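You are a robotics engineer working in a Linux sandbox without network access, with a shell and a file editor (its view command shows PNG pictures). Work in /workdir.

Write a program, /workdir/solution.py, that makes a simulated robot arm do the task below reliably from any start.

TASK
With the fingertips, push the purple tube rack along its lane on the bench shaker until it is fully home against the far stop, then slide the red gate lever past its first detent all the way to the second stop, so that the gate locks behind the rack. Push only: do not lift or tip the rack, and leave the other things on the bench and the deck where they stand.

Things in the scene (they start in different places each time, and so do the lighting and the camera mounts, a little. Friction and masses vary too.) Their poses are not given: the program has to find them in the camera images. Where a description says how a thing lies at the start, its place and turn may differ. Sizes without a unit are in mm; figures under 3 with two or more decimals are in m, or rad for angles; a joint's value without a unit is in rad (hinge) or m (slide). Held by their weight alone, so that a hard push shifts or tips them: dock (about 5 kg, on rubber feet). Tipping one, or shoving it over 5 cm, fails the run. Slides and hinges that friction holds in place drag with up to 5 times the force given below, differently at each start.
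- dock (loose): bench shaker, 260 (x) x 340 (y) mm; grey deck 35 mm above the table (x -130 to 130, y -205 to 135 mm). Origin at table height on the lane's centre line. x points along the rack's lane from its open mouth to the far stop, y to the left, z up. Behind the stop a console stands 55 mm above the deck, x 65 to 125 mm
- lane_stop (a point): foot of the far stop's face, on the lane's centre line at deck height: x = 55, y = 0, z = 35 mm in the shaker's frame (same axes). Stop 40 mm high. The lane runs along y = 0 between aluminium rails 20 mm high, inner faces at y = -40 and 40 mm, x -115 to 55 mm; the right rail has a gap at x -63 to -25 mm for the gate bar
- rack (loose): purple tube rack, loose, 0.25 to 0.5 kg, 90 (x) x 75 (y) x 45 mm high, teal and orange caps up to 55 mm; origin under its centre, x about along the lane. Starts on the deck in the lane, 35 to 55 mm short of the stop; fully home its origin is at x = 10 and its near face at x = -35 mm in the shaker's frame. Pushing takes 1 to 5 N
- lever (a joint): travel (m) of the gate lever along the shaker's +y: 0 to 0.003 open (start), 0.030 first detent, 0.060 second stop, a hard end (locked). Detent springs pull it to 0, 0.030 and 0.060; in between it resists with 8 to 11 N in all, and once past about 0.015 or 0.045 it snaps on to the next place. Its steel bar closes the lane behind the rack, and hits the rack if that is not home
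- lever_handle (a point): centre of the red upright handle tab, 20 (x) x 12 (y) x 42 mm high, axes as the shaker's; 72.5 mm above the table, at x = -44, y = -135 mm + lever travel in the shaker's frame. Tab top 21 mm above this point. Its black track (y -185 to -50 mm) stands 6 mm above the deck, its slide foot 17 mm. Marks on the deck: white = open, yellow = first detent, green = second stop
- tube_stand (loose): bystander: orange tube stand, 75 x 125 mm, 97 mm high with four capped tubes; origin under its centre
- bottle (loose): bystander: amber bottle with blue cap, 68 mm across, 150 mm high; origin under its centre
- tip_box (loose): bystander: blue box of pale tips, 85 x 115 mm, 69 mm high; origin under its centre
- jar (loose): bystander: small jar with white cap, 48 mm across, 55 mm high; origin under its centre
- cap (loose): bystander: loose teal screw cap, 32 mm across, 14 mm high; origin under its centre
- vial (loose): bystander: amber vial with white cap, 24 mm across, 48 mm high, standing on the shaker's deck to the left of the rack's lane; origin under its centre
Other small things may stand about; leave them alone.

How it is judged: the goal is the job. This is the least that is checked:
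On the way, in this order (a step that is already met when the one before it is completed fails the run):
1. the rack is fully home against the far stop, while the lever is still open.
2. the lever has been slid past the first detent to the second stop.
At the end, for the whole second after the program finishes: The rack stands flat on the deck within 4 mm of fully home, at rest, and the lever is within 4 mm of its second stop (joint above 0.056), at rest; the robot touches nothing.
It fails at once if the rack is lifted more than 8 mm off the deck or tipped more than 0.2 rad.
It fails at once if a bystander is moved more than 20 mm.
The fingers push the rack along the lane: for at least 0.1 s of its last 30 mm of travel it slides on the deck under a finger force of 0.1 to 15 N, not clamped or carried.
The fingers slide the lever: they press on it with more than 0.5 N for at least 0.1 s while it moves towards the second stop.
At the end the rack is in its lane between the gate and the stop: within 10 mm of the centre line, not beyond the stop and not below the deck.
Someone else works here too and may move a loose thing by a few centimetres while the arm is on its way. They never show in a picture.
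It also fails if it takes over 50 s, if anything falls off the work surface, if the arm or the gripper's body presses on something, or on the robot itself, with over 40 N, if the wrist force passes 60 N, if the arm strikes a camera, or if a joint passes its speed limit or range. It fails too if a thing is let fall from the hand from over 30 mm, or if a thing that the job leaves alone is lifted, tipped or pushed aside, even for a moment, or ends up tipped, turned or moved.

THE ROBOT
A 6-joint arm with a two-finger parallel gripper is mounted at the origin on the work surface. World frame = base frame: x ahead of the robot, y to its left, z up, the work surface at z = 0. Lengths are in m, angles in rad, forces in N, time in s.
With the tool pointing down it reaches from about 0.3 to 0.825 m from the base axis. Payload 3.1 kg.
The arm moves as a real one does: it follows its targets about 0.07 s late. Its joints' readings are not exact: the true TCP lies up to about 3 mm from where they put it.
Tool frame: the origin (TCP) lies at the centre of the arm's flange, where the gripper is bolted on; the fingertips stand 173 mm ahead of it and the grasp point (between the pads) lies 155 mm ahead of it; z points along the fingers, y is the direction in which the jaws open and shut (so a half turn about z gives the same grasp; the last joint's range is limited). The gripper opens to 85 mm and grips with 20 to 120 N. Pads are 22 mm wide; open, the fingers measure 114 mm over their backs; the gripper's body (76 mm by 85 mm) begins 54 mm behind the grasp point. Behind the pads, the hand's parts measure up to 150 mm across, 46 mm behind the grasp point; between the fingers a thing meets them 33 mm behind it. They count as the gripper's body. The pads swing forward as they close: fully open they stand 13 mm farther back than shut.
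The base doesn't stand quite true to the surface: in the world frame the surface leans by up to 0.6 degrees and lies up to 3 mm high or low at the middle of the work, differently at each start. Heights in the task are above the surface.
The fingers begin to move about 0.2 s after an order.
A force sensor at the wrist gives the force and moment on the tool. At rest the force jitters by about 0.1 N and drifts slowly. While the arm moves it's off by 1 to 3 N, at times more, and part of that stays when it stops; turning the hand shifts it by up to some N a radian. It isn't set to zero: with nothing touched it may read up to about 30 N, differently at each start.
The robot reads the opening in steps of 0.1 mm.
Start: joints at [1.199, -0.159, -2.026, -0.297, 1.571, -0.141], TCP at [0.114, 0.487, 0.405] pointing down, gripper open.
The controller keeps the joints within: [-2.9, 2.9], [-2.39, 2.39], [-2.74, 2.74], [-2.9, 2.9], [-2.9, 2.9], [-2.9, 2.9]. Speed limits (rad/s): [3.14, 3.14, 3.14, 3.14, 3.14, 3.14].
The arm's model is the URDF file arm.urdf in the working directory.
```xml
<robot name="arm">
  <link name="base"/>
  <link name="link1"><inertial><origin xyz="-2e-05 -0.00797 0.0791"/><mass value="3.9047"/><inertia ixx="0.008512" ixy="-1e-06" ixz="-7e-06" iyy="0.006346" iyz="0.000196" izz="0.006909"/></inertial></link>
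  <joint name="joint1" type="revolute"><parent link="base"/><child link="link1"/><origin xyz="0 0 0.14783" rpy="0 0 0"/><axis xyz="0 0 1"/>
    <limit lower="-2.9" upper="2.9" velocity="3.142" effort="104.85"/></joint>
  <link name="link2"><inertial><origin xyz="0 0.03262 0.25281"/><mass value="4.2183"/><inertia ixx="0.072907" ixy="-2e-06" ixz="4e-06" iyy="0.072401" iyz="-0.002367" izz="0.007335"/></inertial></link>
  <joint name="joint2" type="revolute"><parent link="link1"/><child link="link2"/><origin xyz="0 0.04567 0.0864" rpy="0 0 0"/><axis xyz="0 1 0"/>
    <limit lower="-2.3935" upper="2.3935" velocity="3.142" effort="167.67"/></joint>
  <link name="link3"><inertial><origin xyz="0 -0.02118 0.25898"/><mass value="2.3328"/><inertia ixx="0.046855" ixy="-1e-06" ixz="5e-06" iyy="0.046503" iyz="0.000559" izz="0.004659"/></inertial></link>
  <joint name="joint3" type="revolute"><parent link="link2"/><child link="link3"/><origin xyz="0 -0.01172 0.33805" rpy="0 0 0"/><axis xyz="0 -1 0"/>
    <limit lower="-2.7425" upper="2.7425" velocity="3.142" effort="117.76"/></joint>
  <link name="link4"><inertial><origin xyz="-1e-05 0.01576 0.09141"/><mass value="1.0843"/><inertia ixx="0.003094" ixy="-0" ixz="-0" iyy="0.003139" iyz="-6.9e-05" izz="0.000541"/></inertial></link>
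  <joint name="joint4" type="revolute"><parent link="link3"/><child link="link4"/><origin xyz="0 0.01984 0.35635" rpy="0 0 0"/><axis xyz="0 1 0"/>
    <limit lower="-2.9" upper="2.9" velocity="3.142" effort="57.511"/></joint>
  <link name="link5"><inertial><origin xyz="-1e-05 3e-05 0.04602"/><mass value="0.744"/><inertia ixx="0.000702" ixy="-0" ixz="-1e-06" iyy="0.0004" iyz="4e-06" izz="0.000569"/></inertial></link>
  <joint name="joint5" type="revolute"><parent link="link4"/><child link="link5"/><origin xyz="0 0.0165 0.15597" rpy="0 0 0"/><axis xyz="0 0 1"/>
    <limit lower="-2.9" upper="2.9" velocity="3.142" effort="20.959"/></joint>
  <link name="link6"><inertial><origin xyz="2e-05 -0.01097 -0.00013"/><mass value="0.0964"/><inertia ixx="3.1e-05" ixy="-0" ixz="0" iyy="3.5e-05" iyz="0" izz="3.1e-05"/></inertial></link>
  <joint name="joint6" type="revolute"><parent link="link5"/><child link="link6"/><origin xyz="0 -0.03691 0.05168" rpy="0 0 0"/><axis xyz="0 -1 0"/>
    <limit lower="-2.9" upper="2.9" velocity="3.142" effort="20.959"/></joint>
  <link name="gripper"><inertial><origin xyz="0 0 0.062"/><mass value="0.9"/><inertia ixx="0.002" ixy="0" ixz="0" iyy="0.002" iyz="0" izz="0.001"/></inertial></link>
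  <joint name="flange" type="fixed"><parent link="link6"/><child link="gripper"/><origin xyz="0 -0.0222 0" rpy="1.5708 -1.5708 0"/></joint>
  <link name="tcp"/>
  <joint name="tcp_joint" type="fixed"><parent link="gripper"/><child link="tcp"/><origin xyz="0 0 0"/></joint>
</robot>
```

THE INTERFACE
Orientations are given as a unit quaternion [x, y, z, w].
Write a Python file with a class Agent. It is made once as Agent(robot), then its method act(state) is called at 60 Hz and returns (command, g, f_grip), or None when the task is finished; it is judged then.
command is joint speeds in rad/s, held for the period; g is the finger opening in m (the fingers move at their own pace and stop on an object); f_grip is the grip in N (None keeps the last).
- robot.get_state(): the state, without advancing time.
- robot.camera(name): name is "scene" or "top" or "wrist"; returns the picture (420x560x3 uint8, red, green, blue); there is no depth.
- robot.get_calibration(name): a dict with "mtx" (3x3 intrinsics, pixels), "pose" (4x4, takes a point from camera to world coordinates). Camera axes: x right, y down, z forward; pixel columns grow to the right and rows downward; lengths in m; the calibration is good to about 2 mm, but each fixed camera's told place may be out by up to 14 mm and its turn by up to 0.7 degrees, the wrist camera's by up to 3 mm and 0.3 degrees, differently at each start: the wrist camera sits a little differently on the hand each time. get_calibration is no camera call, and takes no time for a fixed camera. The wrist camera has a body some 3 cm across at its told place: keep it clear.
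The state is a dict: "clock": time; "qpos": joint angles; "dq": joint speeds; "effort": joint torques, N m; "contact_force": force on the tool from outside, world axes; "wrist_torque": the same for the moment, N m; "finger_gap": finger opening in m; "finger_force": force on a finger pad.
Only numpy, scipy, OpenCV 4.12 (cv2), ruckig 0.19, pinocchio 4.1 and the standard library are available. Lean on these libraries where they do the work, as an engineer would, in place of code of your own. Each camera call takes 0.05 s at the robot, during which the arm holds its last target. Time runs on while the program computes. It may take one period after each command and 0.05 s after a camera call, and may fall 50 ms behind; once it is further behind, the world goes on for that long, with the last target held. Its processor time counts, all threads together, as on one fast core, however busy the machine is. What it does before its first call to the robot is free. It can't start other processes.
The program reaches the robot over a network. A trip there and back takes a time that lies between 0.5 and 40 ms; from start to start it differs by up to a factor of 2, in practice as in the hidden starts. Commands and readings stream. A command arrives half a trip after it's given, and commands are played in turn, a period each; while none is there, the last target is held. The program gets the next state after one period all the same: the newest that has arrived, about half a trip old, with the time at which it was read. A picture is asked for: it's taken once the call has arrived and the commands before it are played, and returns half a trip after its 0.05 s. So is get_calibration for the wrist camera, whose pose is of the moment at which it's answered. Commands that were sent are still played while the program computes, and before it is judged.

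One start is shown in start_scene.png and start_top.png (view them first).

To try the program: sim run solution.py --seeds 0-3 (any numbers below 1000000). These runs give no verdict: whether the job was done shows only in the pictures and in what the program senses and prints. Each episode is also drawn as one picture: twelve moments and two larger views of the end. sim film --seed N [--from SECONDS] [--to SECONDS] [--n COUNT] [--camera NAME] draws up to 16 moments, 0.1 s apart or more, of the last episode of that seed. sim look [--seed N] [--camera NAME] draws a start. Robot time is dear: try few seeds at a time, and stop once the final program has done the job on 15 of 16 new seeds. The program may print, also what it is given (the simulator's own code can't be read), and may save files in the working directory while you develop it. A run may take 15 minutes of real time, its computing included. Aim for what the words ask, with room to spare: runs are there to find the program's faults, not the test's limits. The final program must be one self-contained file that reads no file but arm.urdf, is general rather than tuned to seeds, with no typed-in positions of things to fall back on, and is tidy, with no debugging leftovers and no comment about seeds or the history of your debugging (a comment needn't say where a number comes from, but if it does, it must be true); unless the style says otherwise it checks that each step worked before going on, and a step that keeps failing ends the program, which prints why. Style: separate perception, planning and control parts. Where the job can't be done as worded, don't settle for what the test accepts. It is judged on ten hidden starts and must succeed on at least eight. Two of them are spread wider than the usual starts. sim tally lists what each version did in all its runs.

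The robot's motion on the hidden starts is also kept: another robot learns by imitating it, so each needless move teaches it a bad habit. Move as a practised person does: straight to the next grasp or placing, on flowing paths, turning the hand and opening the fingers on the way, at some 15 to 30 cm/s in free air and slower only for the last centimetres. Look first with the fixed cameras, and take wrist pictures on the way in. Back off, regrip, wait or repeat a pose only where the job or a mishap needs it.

View /workdir/start_scene.png

View /workdir/start_top.png

```bash
cd /workdir; ls -la; sim --help; sim run --help; sim look --help; sim film --help; nproc; python -V
```

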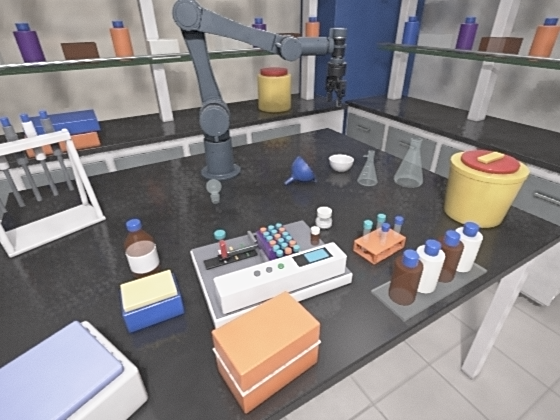

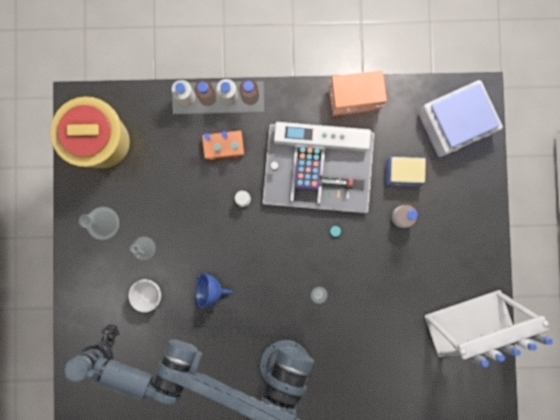

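```text
total 656
drwxr-xr-x  3 agent agent   4096 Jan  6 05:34 .
drwxr-xr-x 23 root  root    4096 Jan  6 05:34 ..
-rw-r--r--  1 agent agent   3039 Jan  1  1970 arm.urdf
drwxr-xr-x  2 agent agent   4096 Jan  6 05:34 pics
-rw-r--r--  1 agent agent 353881 Jan  1  1970 start_scene.png
-rw-r--r--  1 agent agent 296272 Jan  1  1970 start_top.png
usage: sim [-h] {run,look,film,tally} ...

positional arguments:
  {run,look,film,tally}

options:
  -h, --help            show this help message and exit
usage: sim run [-h] [--seeds SEEDS] [--film] program

positional arguments:
  program

options:
  -h, --help     show this help message and exit
  --seeds SEEDS
  --film
usage: sim look [-h] [--seed SEED] [--camera CAMERA]

options:
  -h, --help       show this help message and exit
  --seed SEED
  --camera CAMERA
usage: sim film [-h] [--seed SEED] [--from START] [--to STOP] [--n N]
                [--camera CAMERA]

options:
  -h, --help       show this help message and exit
  --seed SEED
  --from START
  --to STOP
  --n N
  --camera CAMERA
4
Python 3.13.15
```

```bash
cd /workdir; for s in 0 1 2 3; do sim look --seed $s --camera top; done; sim look --seed 0 --camera wrist; sim look --seed 0; ls -la pics; sim tally
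```

```text
picture: /workdir/pics/look_1.png
picture: /workdir/pics/look_2.png
picture: /workdir/pics/look_3.png
picture: /workdir/pics/look_4.png
picture: /workdir/pics/look_5.png
picture: /workdir/pics/look_6.png
total 1784
drwxr-xr-x 2 agent agent   4096 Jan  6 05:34 .
drwxr-xr-x 3 agent agent   4096 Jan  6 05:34 ..
-rw-r--r-- 1 agent agent 297063 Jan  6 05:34 look_1.png
-rw-r--r-- 1 agent agent 297688 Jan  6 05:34 look_2.png
-rw-r--r-- 1 agent agent 298285 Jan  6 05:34 look_3.png
-rw-r--r-- 1 agent agent 291158 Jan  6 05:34 look_4.png
-rw-r--r-- 1 agent agent 279495 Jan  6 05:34 look_5.png
-rw-r--r-- 1 agent agent 343011 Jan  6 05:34 look_6.png
no runs yet
```

```bash
cd /workdir; for s in 4 5 6 7 8 9 10 11; do sim look --seed $s --camera top; done; python -c "
import cv2,numpy as np
ims=[cv2.imread(f'pics/look_{i}.png') for i in [1,2,3,4,7,8,9,10,11,12,13,14]]
print(ims[0].shape)
cv2.imwrite('m.png',np.vstack([np.hstack(ims[i:i+3]) for i in range(0,12,3)]))
a=cv2.imread('start_top.png')[100:240,240:400]
cv2.imwrite('z.png',cv2.resize(a,None,fx=7,fy=7,interpolation=cv2.INTER_CUBIC))
a=cv2.imread('start_scene.png')[200:340,180:370]
cv2.imwrite('z2.png',cv2.resize(a,None,fx=6,fy=6,interpolation=cv2.INTER_CUBIC))
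"
```

View /workdir/m.png

View /workdir/z.png

View /workdir/z2.png

View /workdir/pics/look_5.png

```text
picture: /workdir/pics/look_7.png
picture: /workdir/pics/look_8.png
picture: /workdir/pics/look_9.png
picture: /workdir/pics/look_10.png
picture: /workdir/pics/look_11.png
picture: /workdir/pics/look_12.png
picture: /workdir/pics/look_13.png
picture: /workdir/pics/look_14.png
(420, 560, 3)
```

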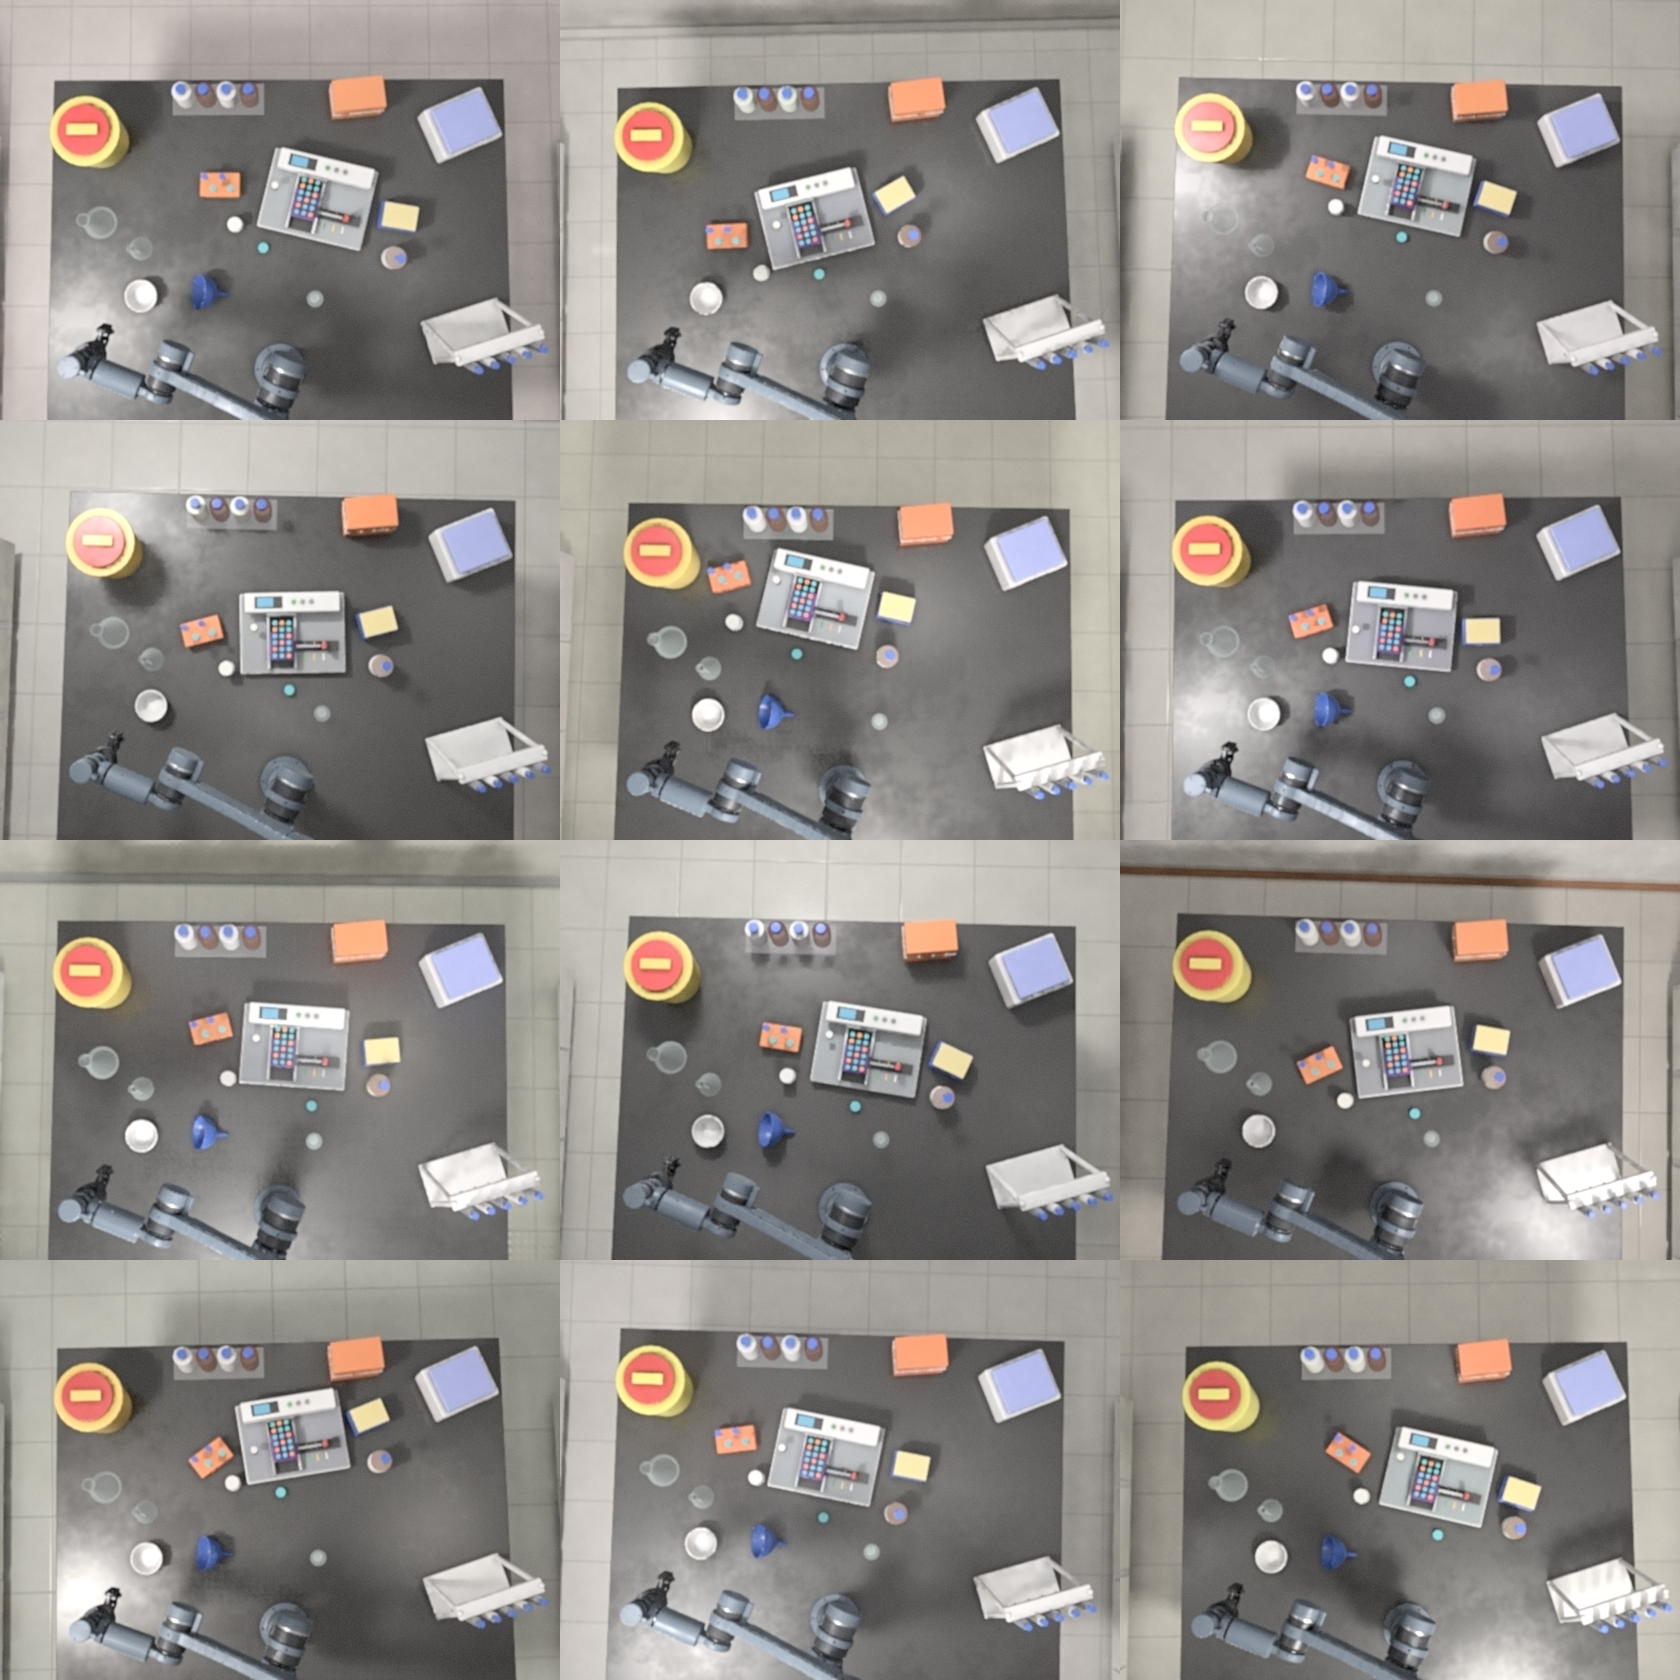

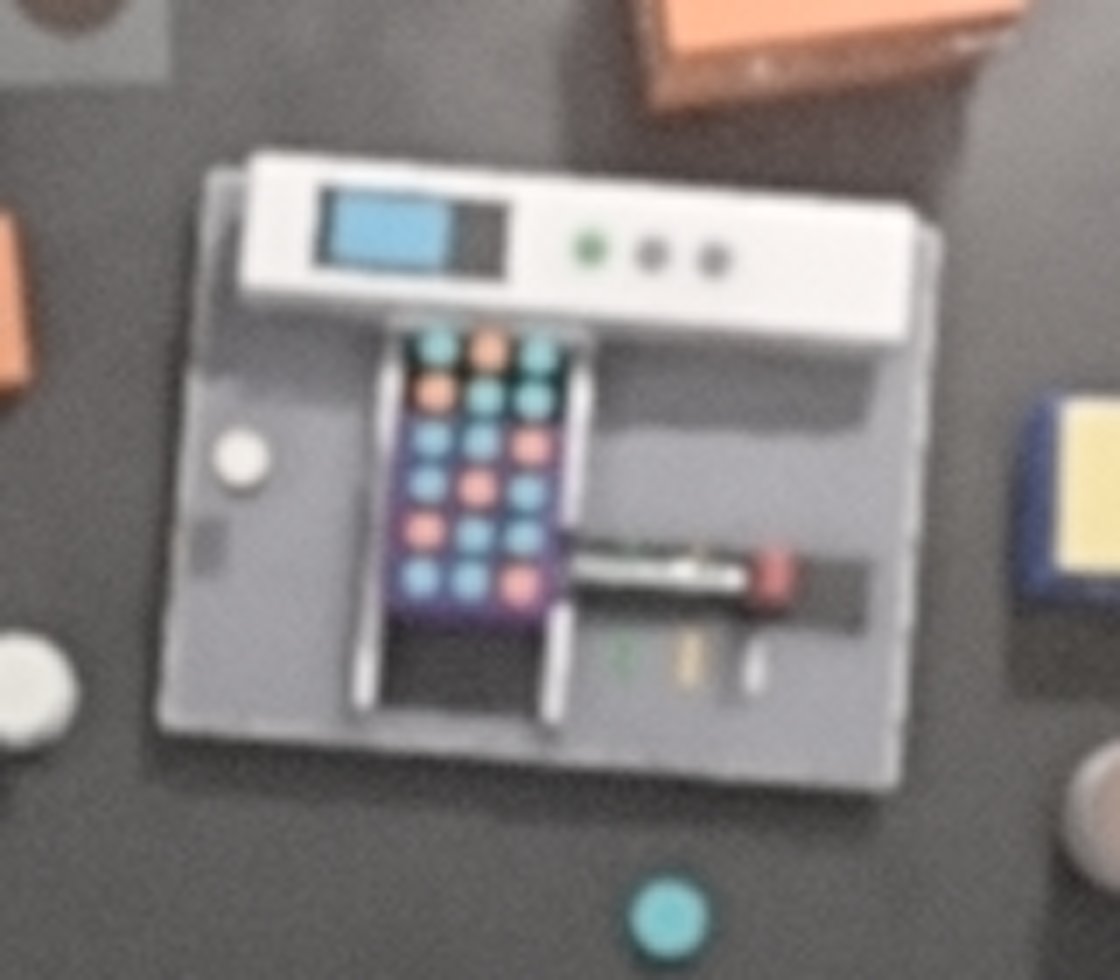

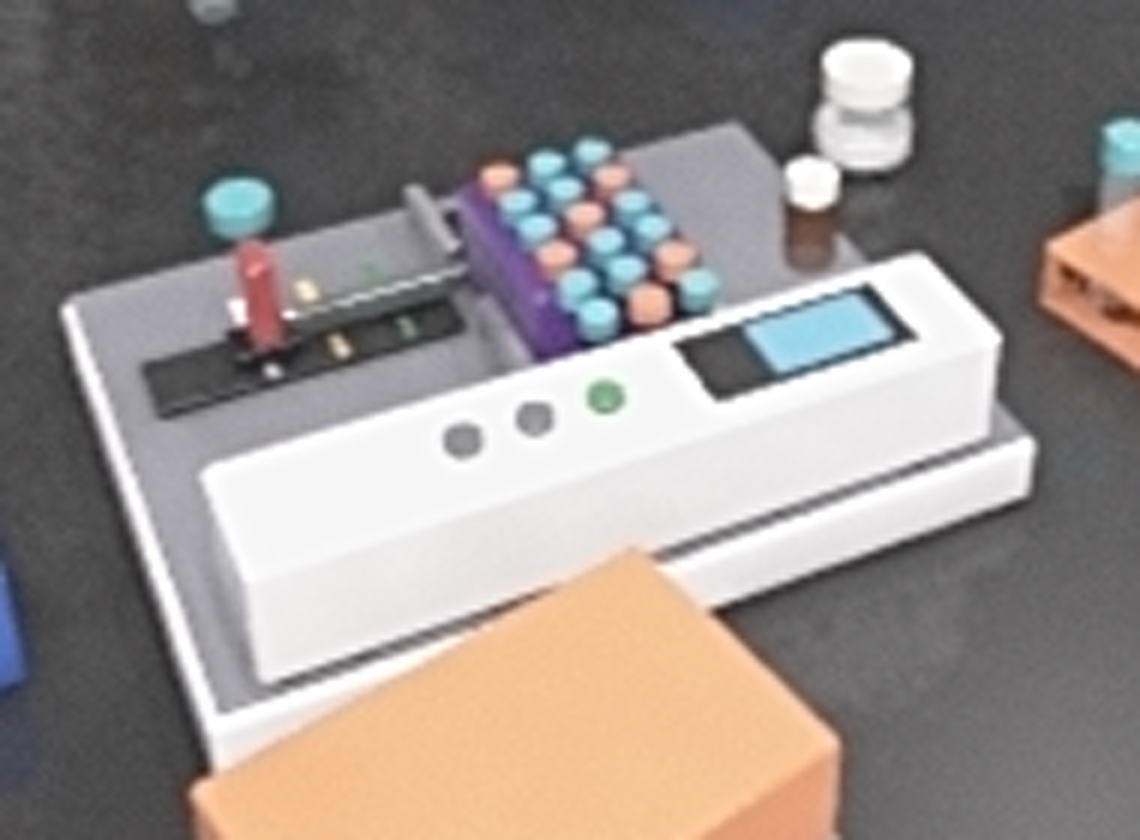

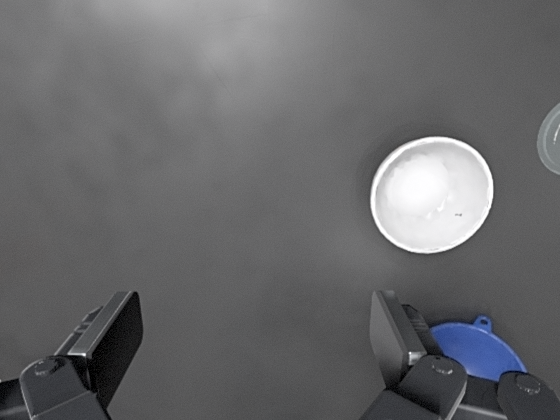

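```bash
cd /workdir; mkdir -p dev data; cat > dev/p0.py <<'E'
import numpy as np, pickle
np.set_printoptions(precision=4,suppress=True)
class Agent:
    def __init__(s,r):
        s.r=r
    def act(s,st):
        print(st)
        d={}
        for n in ['scene','top','wrist']:
            c=s.r.get_calibration(n); print(n,c); d[n]=(c,s.r.camera(n))
        d['st']=st
        pickle.dump(d,open('data/p0.pkl','wb'))
        return None
E
sim run dev/p0.py --seeds 0; python -c "
import pinocchio as pin,numpy as np,pickle
np.set_printoptions(precision=4,suppress=True)
m=pin.buildModelFromUrdf('arm.urdf');d=m.createData()
D=pickle.load(open('data/p0.pkl','rb'))
pin.framesForwardKinematics(m,d,np.array(D['st']['qpos']))
T=d.oMf[m.getFrameId('tcp')].homogeneous;print(T);print(np.linalg.inv(T)@D['wrist'][0]['pose'])
"
```

```text
seed 0: ran (1.57 s)
  peaks (forces smoothed over 0.04 s; joint_speed as a share of its limit): {'wrist_N': 0.07, 'joint_speed': 0.0}
  printed:
    {'clock': 0.0, 'qpos': array([ 1.1993, -0.1585, -2.0329, -0.2894,  1.5726, -0.141 ]), 'dq': array([ 0.0018, -0.002 , -0.0038, -0.0016, -0.0032, -0.    ]), 'effort': array([  0.0017, -23.6238,  18.2087,  -4.4403,   0.0009,   0.0057]), 'contact_force': array([ 2.452 ,  4.6557, -7.7946]), 'wrist_torque': array([ 0.1237, -0.1528, -0.0508]), 'finger_force': 0.0, 'finger_gap': 0.085392}
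    scene {'mtx': array([[329.6159,   0.    , 282.0788],
           [  0.    , 329.6159, 207.4015],
           [  0.    ,   0.    ,   1.    ]]), 'pose': array([[ 0.5195,  0.4326, -0.7368,  1.2183],
           [ 0.8544, -0.2521,  0.4544, -0.4441],
           [ 0.0108, -0.8656, -0.5006,  0.584 ],
           [ 0.    ,  0.    ,  0.    ,  1.    ]])}
    top {'mtx': array([[551.4649,   0.    , 279.5692],
           [  0.    , 551.4649, 217.2371],
           [  0.    ,   0.    ,   1.    ]]), 'pose': array([[-0.013 , -0.9984,  0.0548,  0.3954],
           [-0.9999,  0.0133,  0.0046, -0.0068],
           [-0.0053, -0.0548, -0.9985,  1.811 ],
           [ 0.    ,  0.    ,  0.    ,  1.    ]])}
    wrist {'mtx': array([[396.7369,   0.    , 281.3088],
           [  0.    , 396.7369, 210.0377],
           [  0.    ,   0.    ,   1.    ]]), 'pose': array([[ 0.9735, -0.2146, -0.0795,  0.1424],
           [-0.2288, -0.92  , -0.3183,  0.5613],
           [-0.0048,  0.3281, -0.9446,  0.3675],
           [ 0.    ,  0.    ,  0.    ,  1.    ]])}
1 run
[[ 0.2284  0.9735 -0.0068  0.1135]
 [ 0.9735 -0.2285 -0.0126  0.4854]
 [-0.0138 -0.0038 -0.9999  0.3995]
 [ 0.      0.      0.      1.    ]]
[[-0.0003 -0.9491 -0.315   0.0809]
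 [ 1.      0.     -0.0011  0.0108]
 [ 0.001  -0.315   0.9491  0.0308]
 [ 0.      0.      0.      1.    ]]
```

```bash
cd /workdir; cat > dev/a.py <<'E'
import pickle,numpy as np,cv2
np.set_printoptions(precision=4,suppress=True)
D=pickle.load(open('data/p0.pkl','rb'))
c,im=D['top']
def bp(u,v,z):
    r=c['pose'][:3,:3]@np.linalg.solve(c['mtx'],[u,v,1]);o=c['pose'][:3,3];return o+r*(z-o[2])/r[2]
print(bp(299,161,.09),bp(309,198,.09),bp(346,218,.09),bp(258,227,.035),bp(361,250,.035))
E
python dev/a.py
cat > dev/p1.py <<'E'
import numpy as np, pickle, pinocchio as pin
from scipy.spatial.transform import Rotation as Ro
class Agent:
    def __init__(s,r):
        s.r=r; s.m=pin.buildModelFromUrdf('arm.urdf'); s.d=s.m.createData(); s.f=s.m.getFrameId('tcp'); s.g=s.run(); s.log=[]
    def ik(s,p,yaw,q):
        R=Ro.from_euler('z',yaw).as_matrix()@np.diag([1,-1,-1.]); q=q.copy()
        for i in range(60):
            pin.framesForwardKinematics(s.m,s.d,q);T=s.d.oMf[s.f]
            e=np.r_[p-T.translation,pin.log3(R@T.rotation.T)]
            J=pin.computeFrameJacobian(s.m,s.d,q,s.f,pin.LOCAL_WORLD_ALIGNED)
            dq=np.linalg.solve(J,e); q+=dq*min(1,.2/max(1e-9,abs(dq).max()))
        return q
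    def run(s):
        q=np.array(s.st['qpos']); out=[]
        yaw=-0.22; o=np.array([OX,OY,0]); Rz=Ro.from_euler('z',yaw).as_matrix()
        for p,T in [((-.06,.06,.23),2.5),((0.02,-.04,.23),.7),((-.115,0,.17),.9),((-.115,0,.11),.6),((-.03,-.08,.125),.8),((-.044,-.165,.12),.7)]:
            q1=s.ik(o+Rz@np.array(p)+[0,0,.173],yaw,q); n=int(T*60); q0=q.copy()
            for i in range(1,n+13):
                u=min(1,i/n); qq=q0+(q1-q0)*(10*u**3-15*u**4+6*u**5); yield (qq-q)*60; q=qq
            out.append((s.r.get_calibration('wrist'),s.r.camera('wrist'),s.st))
        sc=s.r.camera('scene')
        pickle.dump((out,s.log,sc),open('data/p1.pkl','wb'))
    def act(s,st):
        s.st=st; s.log.append(st)
        v=next(s.g,None)
        return None if v is None else (v,0.,40)
E
```

```text
[ 0.6661 -0.0623  0.09  ] [ 0.549  -0.0919  0.09  ] [ 0.4848 -0.2064  0.09  ] [0.4624 0.0712 0.035 ] [ 0.3841 -0.2589  0.035 ]
```

```bash
cd /workdir; sed -i 's/OX,OY/0.559,-0.085/' dev/p1.py; sim run dev/p1.py --seeds 0; python -c "
import pickle,cv2,numpy as np
o,l,sc=pickle.load(open('data/p1.pkl','rb'))
ims=[x[1][...,::-1] for x in o]
cv2.imwrite('m.png',np.vstack([np.hstack(ims[i:i+3]) for i in range(0,6,3)]))
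cv2.imwrite('z.png',cv2.resize(ims[1],None,fx=2.5,fy=2.5,interpolation=cv2.INTER_CUBIC))
print(l[-1])
"
```

View /workdir/m.png

View /workdir/z.png

```text
seed 0: ran (9.48 s)
  peaks (forces smoothed over 0.04 s; joint_speed as a share of its limit): {'wrist_N': 4.05, 'joint_speed': 0.33}
seed 0 drawn, picture: /workdir/pics/film_2_0.png
1 run
{'clock': 7.9667, 'qpos': array([-0.59016621,  0.12045583, -2.09790829, -0.66295728,  1.56675775,
       -0.36941121]), 'dq': array([-0.00276913, -0.00204102, -0.01602254, -0.0064894 ,  0.00139351,
       -0.00844905]), 'effort': array([ -2.00655015, -10.91660458,   9.6223378 ,  -7.29848524,
         0.48243584,  -0.9208723 ]), 'contact_force': array([ 4.33497841,  2.10988567, -7.73488145]), 'wrist_torque': array([ 0.00559319, -0.0894507 , -0.02570964]), 'finger_force': 0.0, 'finger_gap': 0.0}
```

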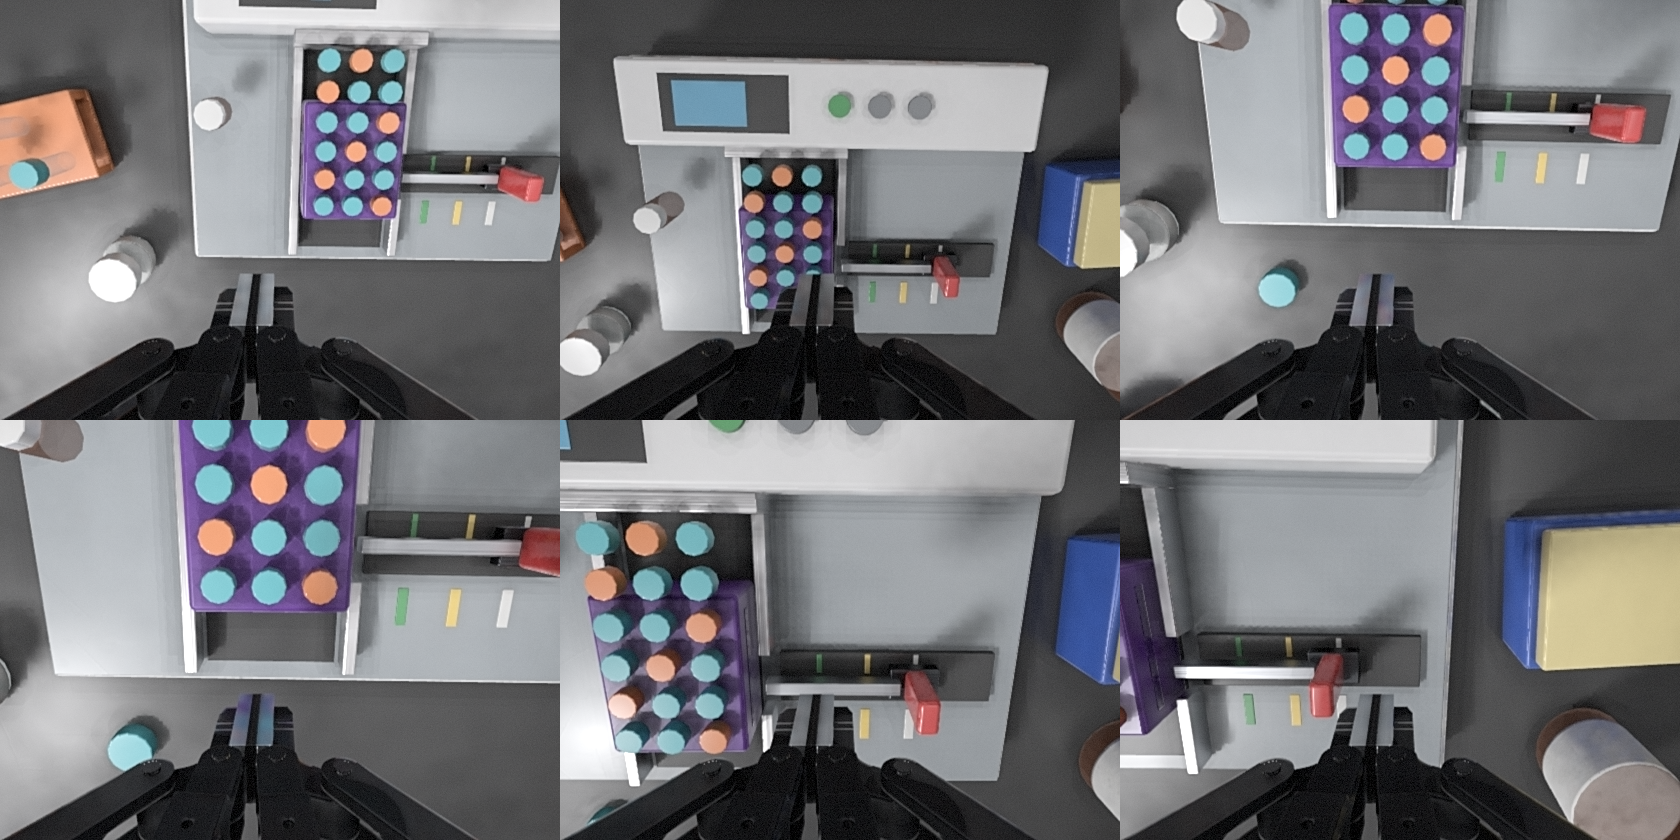

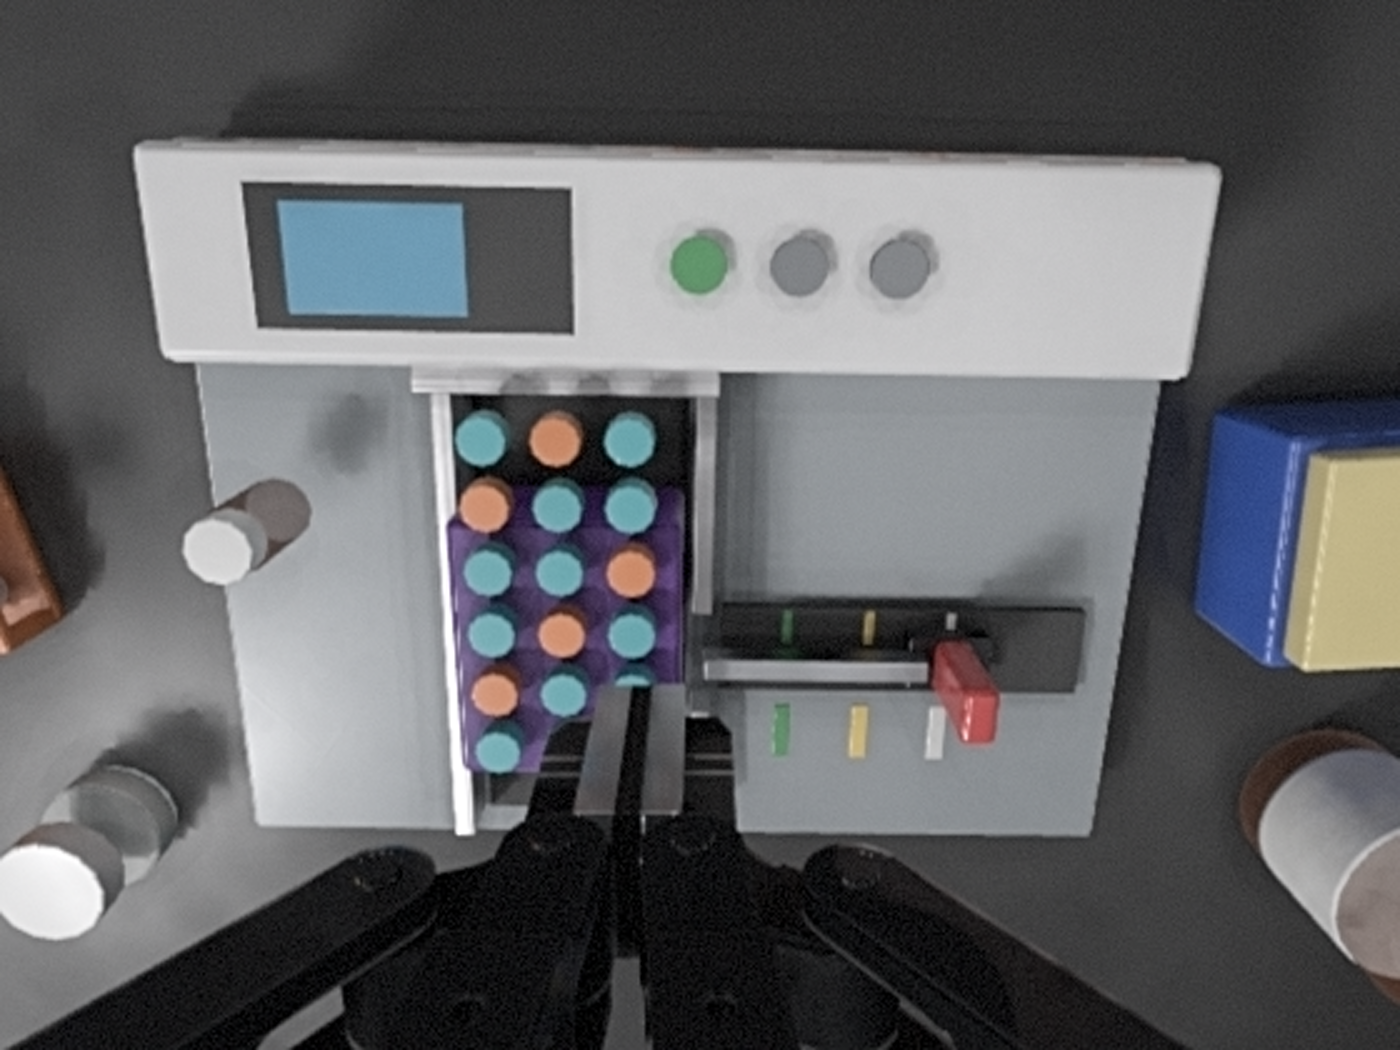

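```bash
cd /workdir; cat > dev/b.py <<'E'
import pickle,numpy as np,cv2
from scipy.optimize import least_squares
from scipy.spatial.transform import Rotation as Ro
np.set_printoptions(precision=4,suppress=True)
o,l,sc=pickle.load(open('data/p1.pkl','rb'))
def proj(c,P):
    T=np.linalg.inv(c['pose']);p=(np.atleast_2d(P)@T[:3,:3].T+T[:3,3])@c['mtx'].T;return p[:,:2]/p[:,2:]
# approximate pixel seeds of the marks, refined to colour centroids
seeds={'g':{0:(424,211),1:(312,292),2:(380,166),3:(402,186),5:(129,288)},'y':{0:(457,212),1:(343,292),2:(421,167),3:(453,187),4:(304,303),5:(175,289)},
'tg':{0:(434,162),1:(315,250),2:(388,101),3:(414,104),4:(259,243),5:(118,226)},'ty':{0:(468,163),1:(347,251),2:(433,102),3:(471,105),4:(307,244),5:(168,227)}}
W={}
for k,v in seeds.items():
    obs=[]
    for i,(u,w) in v.items():
        lab=cv2.cvtColor(o[i][1],cv2.COLOR_RGB2LAB).astype(int)
        m=(lab[...,1]<116) if 'g' in k else (lab[...,2]>145)
        n,L,s,c=cv2.connectedComponentsWithStats(m.astype('u1'))
        j=np.argmin(np.hypot(*(c-[u,w]).T));obs.append((i,c[j]))
    r=least_squares(lambda P:np.concatenate([proj(o[i][0],P)[0]-c for i,c in obs]),[.5,-.1,.03]);W[k]=r.x;print(k,r.x,r.fun.round(1))
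pts={'nl':{0:(196,256),1:(102,330),2:(99,222),3:(56,255)},'nr':{1:(437,334),2:(538,231),4:(438,359)}}
for k,v in pts.items():
    r=least_squares(lambda P:np.concatenate([proj(o[i][0],P)[0]-c for i,c in v.items()]),[.5,-.1,.03]);W[k]=r.x;print(k,r.x,r.fun.round(1))
d=W['nl']-W['nr'];yaw=np.arctan2(-d[0],d[1]);print(np.linalg.norm(d),yaw)
R=Ro.from_euler('z',yaw).as_matrix();org=(W['nl']+W['nr'])/2-R@[-.13,-.035,.035];print(org)
for k in W:print(k,(W[k]-org)@R*1000)
def rect(i,z):
    xs=np.arange(140,-140,-.333);ys=np.arange(150,-220,-.333)
    Y,X=np.meshgrid(ys,xs);P=np.stack([X,Y,X*0+z],-1).reshape(-1,3)/1000@R.T+org
    uv=proj(o[i][0],P).reshape(*X.shape,2).astype('f4')
    im=cv2.remap(o[i][1][...,::-1].copy(),uv,None,cv2.INTER_CUBIC)
    for x in range(-140,141,20):
        r=int((140-x)*3);cv2.line(im,(0,r),(2000,r),(0,255,255),1) if 0 else [cv2.circle(im,(int((150-y)*3),r),1,(0,255,255),-1) for y in range(-220,151,20)];cv2.putText(im,str(x),(0,r),0,.4,(0,255,255))
    for y in range(-220,151,20):cv2.putText(im,str(y),(int((150-y)*3)-10,10),0,.4,(0,255,255))
    return im
cv2.imwrite('z.png',np.vstack([rect(2,35)[300:],rect(1,90)[:400],rect(2,55)[300:]]))
cv2.imwrite('z2.png',np.vstack([rect(4,41)[150:750],rect(2,80)[300:],rect(0,75)[100:500]]))
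E
python dev/b.py
```

View /workdir/z.png

View /workdir/z2.png

```text
g [ 0.4568 -0.1447  0.0382] [-0.1 -0.  -0.3 -0.4  0.3  0.3  0.2  0.6 -0.3 -0.6]
y [ 0.4496 -0.1739  0.038 ] [ 0.   0.2 -0.2 -0.5  0.5  0.2  0.4  0.8 -0.6 -0.1 -0.2 -0.8]
tg [ 0.5016 -0.1558  0.0433] [-0.  -0.5 -0.4 -0.3  0.4  0.8  0.4 -0.  -0.7  0.3  0.2 -0.4]
ty [ 0.4946 -0.185   0.0429] [-0.  -0.4 -0.3 -0.2  0.3  0.4  0.2 -0.2 -0.6 -0.   0.4  0.3]
nl [0.4588 0.0689 0.0339] [ 0.2 -0.1  0.5 -1.2  0.7  0.4 -1.1  0.5]
nr [ 0.3784 -0.2587  0.0318] [-0.8 -1.   0.5  0.5  0.1  0.2]
0.3373456141562058 -0.24059792400353797
[ 0.5532 -0.0919 -0.0022]
g [-81.0782 -74.2619  40.3588]
y [ -81.0445 -104.2783   40.1673]
tg [-34.9264 -74.3378  45.5126]
ty [ -34.7609 -104.3474   45.0437]
nl [-130.      133.6696   36.0476]
nr [-130.     -203.6696   33.9524]
```

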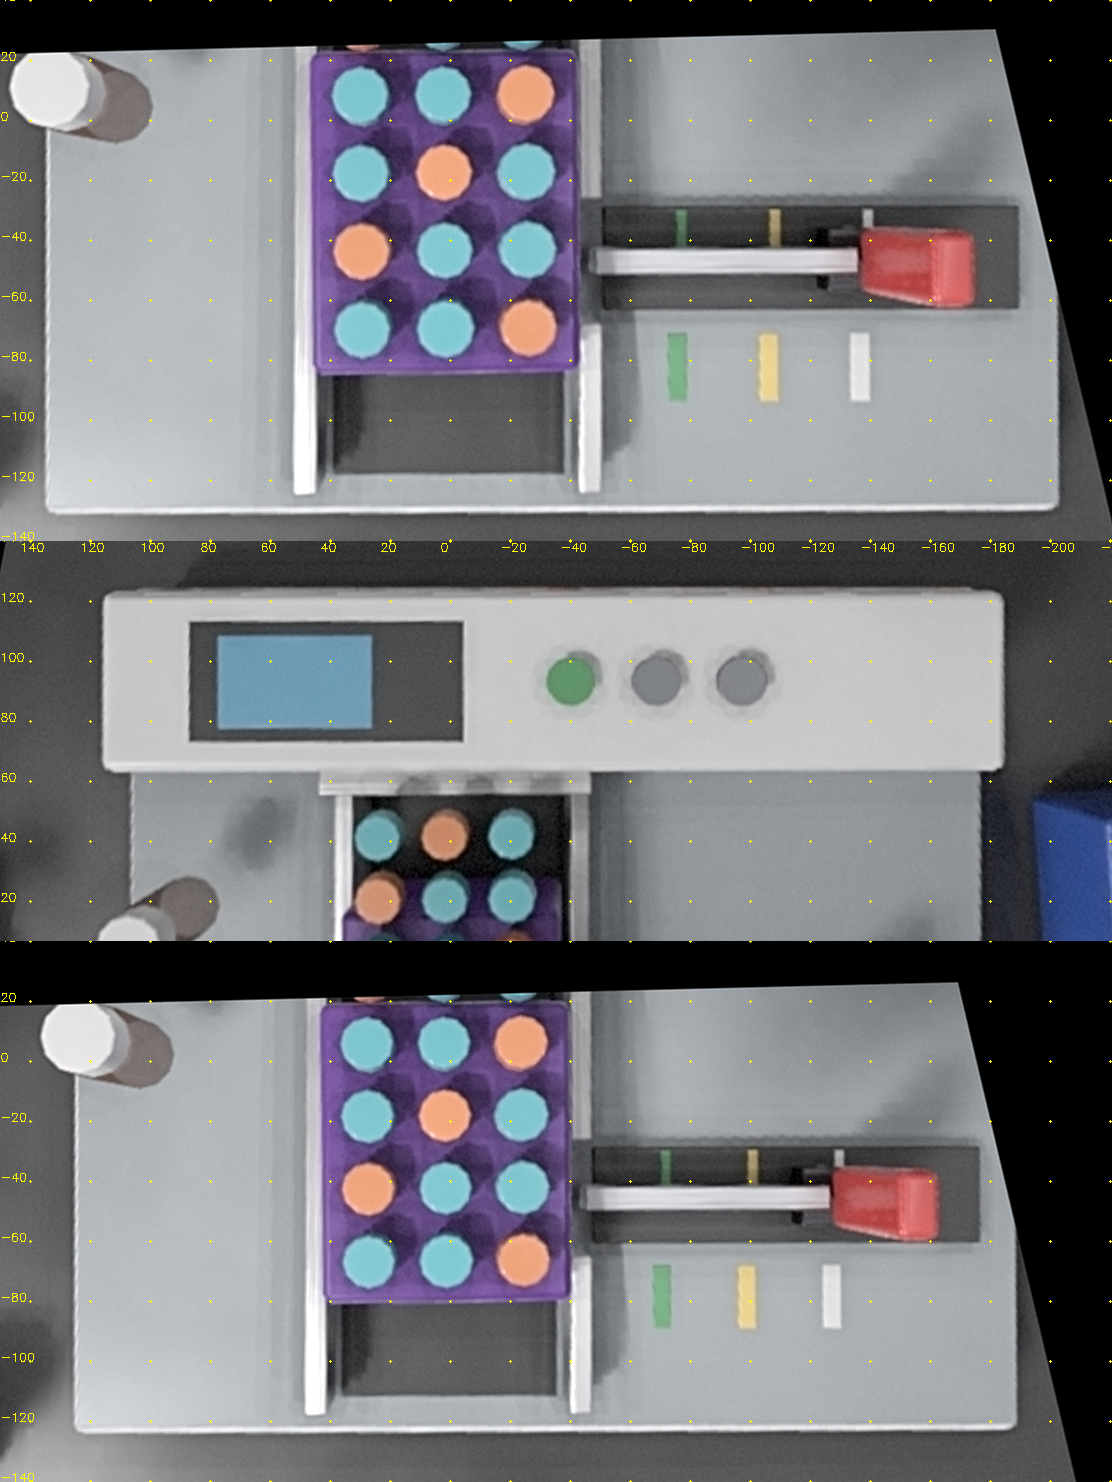

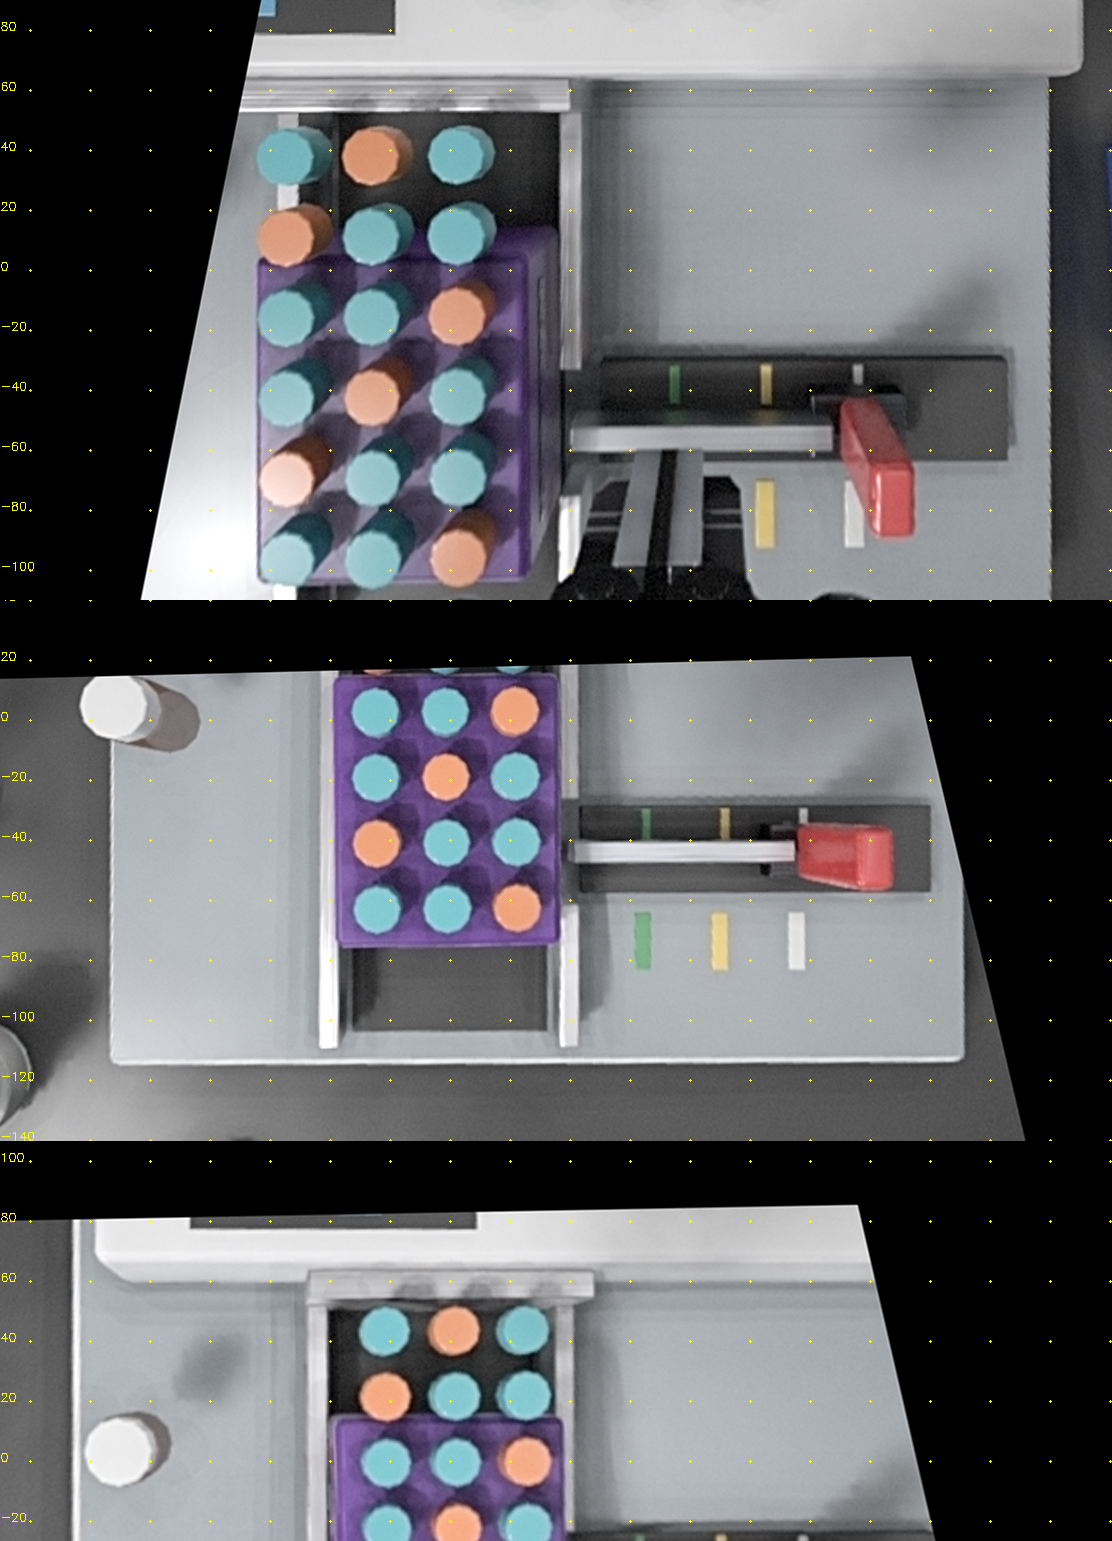

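```bash
cd /workdir; cat > dev/c.py <<'E'
import pickle,numpy as np,pinocchio as pin
from scipy.spatial.transform import Rotation as Ro
np.set_printoptions(precision=4,suppress=True,linewidth=150)
o,l,sc=pickle.load(open('data/p1.pkl','rb'))
m=pin.buildModelFromUrdf('arm.urdf');d=m.createData()
def fk(q):
    pin.framesForwardKinematics(m,d,np.array(q));return d.oMf[m.getFrameId('tcp')].homogeneous.copy()
Rz=Ro.from_euler('z',-.22).as_matrix()
for (c,im,st),p in zip(o,[(-.06,.06,.23),(0.02,-.04,.23),(-.115,0,.17),(-.115,0,.11),(-.03,-.08,.125),(-.044,-.165,.12)]):
    i=[k for k,s in enumerate(l) if s is st][0]; s2=l[min(i+1,len(l)-1)]
    T=fk(s2['qpos']);H=np.linalg.inv(T)@c['pose'];print(H[:3,3],Ro.from_matrix(H[:3,:3]).as_rotvec(),T[:3,3]-([.559,-.085,.173]+Rz@p),st['clock'],s2['clock'])
for s in l[::8]:print(s['clock'],s['contact_force'].round(1),s['finger_gap'])
E
python dev/c.py
```

```text
[0.0809 0.0109 0.0308] [-0.251  -0.2521  1.5563] [ 0.0014 -0.0014  0.0052] 2.6833 2.8167
[0.0809 0.0109 0.0309] [-0.2507 -0.2525  1.5566] [ 0.0016 -0.0002  0.0051] 3.7 3.8333
[0.0812 0.0108 0.0305] [-0.25   -0.2522  1.5558] [0.0024 0.0006 0.0056] 4.9167 5.05
[0.0809 0.0107 0.0304] [-0.2501 -0.2517  1.5561] [ 0.0023 -0.0008  0.0057] 5.8333 5.9667
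[0.0806 0.012  0.0311] [-0.2507 -0.2529  1.5584] [ 0.0011 -0.0031  0.0044] 6.95 7.0833
[0.0808 0.0108 0.031 ] [-0.2509 -0.2526  1.5562] [ 0.0021 -0.0022  0.006 ] 7.9667 7.9667
0.0 [ 2.5  4.7 -7.8] 0.085392
0.1167 [ 2.6  4.6 -7.8] 0.085392
0.25 [ 2.3  4.6 -7.8] 0.08193600000000001
0.3833 [ 1.8  4.9 -7.6] 0.063936
0.5167 [ 2.2  5.1 -8.1] 0.04392
0.65 [ 1.8  5.9 -7.7] 0.022896
0.7833 [ 1.3  5.  -7.4] 0.00216
0.9167 [ 2.5  4.4 -9.1] 0.0
1.05 [ 3.3  5.1 -7.4] 0.0
1.1833 [ 4.2  4.1 -7.7] 0.0
1.3167 [ 2.8  4.1 -8.4] 0.0
1.45 [ 4.4  2.5 -7.9] 0.0
1.5833 [ 4.5  4.1 -7.3] 0.0
1.7167 [ 5.2  4.2 -7.9] 0.0
1.85 [ 5.2  2.6 -8.3] 0.0
1.9833 [ 4.5  1.3 -7.7] 0.0
2.1167 [ 4.   1.5 -7.2] 0.0
2.25 [ 4.5  1.5 -7.3] 0.0
2.3833 [ 4.1  1.6 -8.2] 0.0
2.5167 [ 4.2  2.  -7.9] 0.0
2.65 [ 4.5  2.2 -7.9] 0.0
2.9 [ 4.3  2.  -7.9] 0.0
3.0333 [ 3.8  2.3 -7.3] 0.0
3.1667 [ 3.4  2.8 -8.3] 0.0
3.3 [ 4.9  1.4 -7.9] 0.0
3.4333 [ 4.9  1.7 -7. ] 0.0
3.5667 [ 4.5  1.6 -7.9] 0.0
3.7 [ 4.2  2.2 -7.9] 0.0
3.95 [ 4.3  2.1 -7.9] 0.0
4.0833 [ 5.3  1.2 -7.1] 0.0
4.2167 [ 5.3  1.  -6.8] 0.0
4.35 [ 4.6  1.4 -8.3] 0.0
4.4833 [ 3.7  2.7 -8.5] 0.0
4.6167 [ 3.4  2.9 -8.3] 0.0
4.75 [ 3.8  2.3 -7.7] 0.0
4.8833 [ 4.4  2.1 -7.7] 0.0
5.1333 [ 4.   2.  -7.9] 0.0
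5.2667 [ 4.8  1.4 -6. ] 0.0
5.4 [ 3.9  2.6 -8.3] 0.0
5.5333 [ 4.5  1.9 -8.1] 0.0
5.6667 [ 4.5  2.1 -8.1] 0.0
5.8 [ 4.4  2.1 -7.7] 0.0
6.05 [ 4.3  2.1 -7.6] 0.0
6.1833 [ 2.9  2.9 -8.8] 0.0
6.3167 [ 3.1  2.1 -7.1] 0.0
6.45 [ 4.3  2.6 -7.9] 0.0
6.5833 [ 4.2  1.2 -7.8] 0.0
6.7167 [ 5.6  0.1 -7.1] 0.0
6.85 [ 4.6  2.2 -7.6] 0.0
7.1 [ 4.3  2.5 -7.6] 0.0
7.2333 [ 4.4  2.5 -7.8] 0.0
7.3667 [ 6.7  6.7 -7.1] 0.0
7.5 [ 4.3  2.9 -7.7] 0.0
7.6333 [ 4.   1.9 -8.1] 0.0
7.7667 [ 4.7  2.5 -7.6] 0.0
7.9 [ 4.3  2.4 -7.7] 0.0
```

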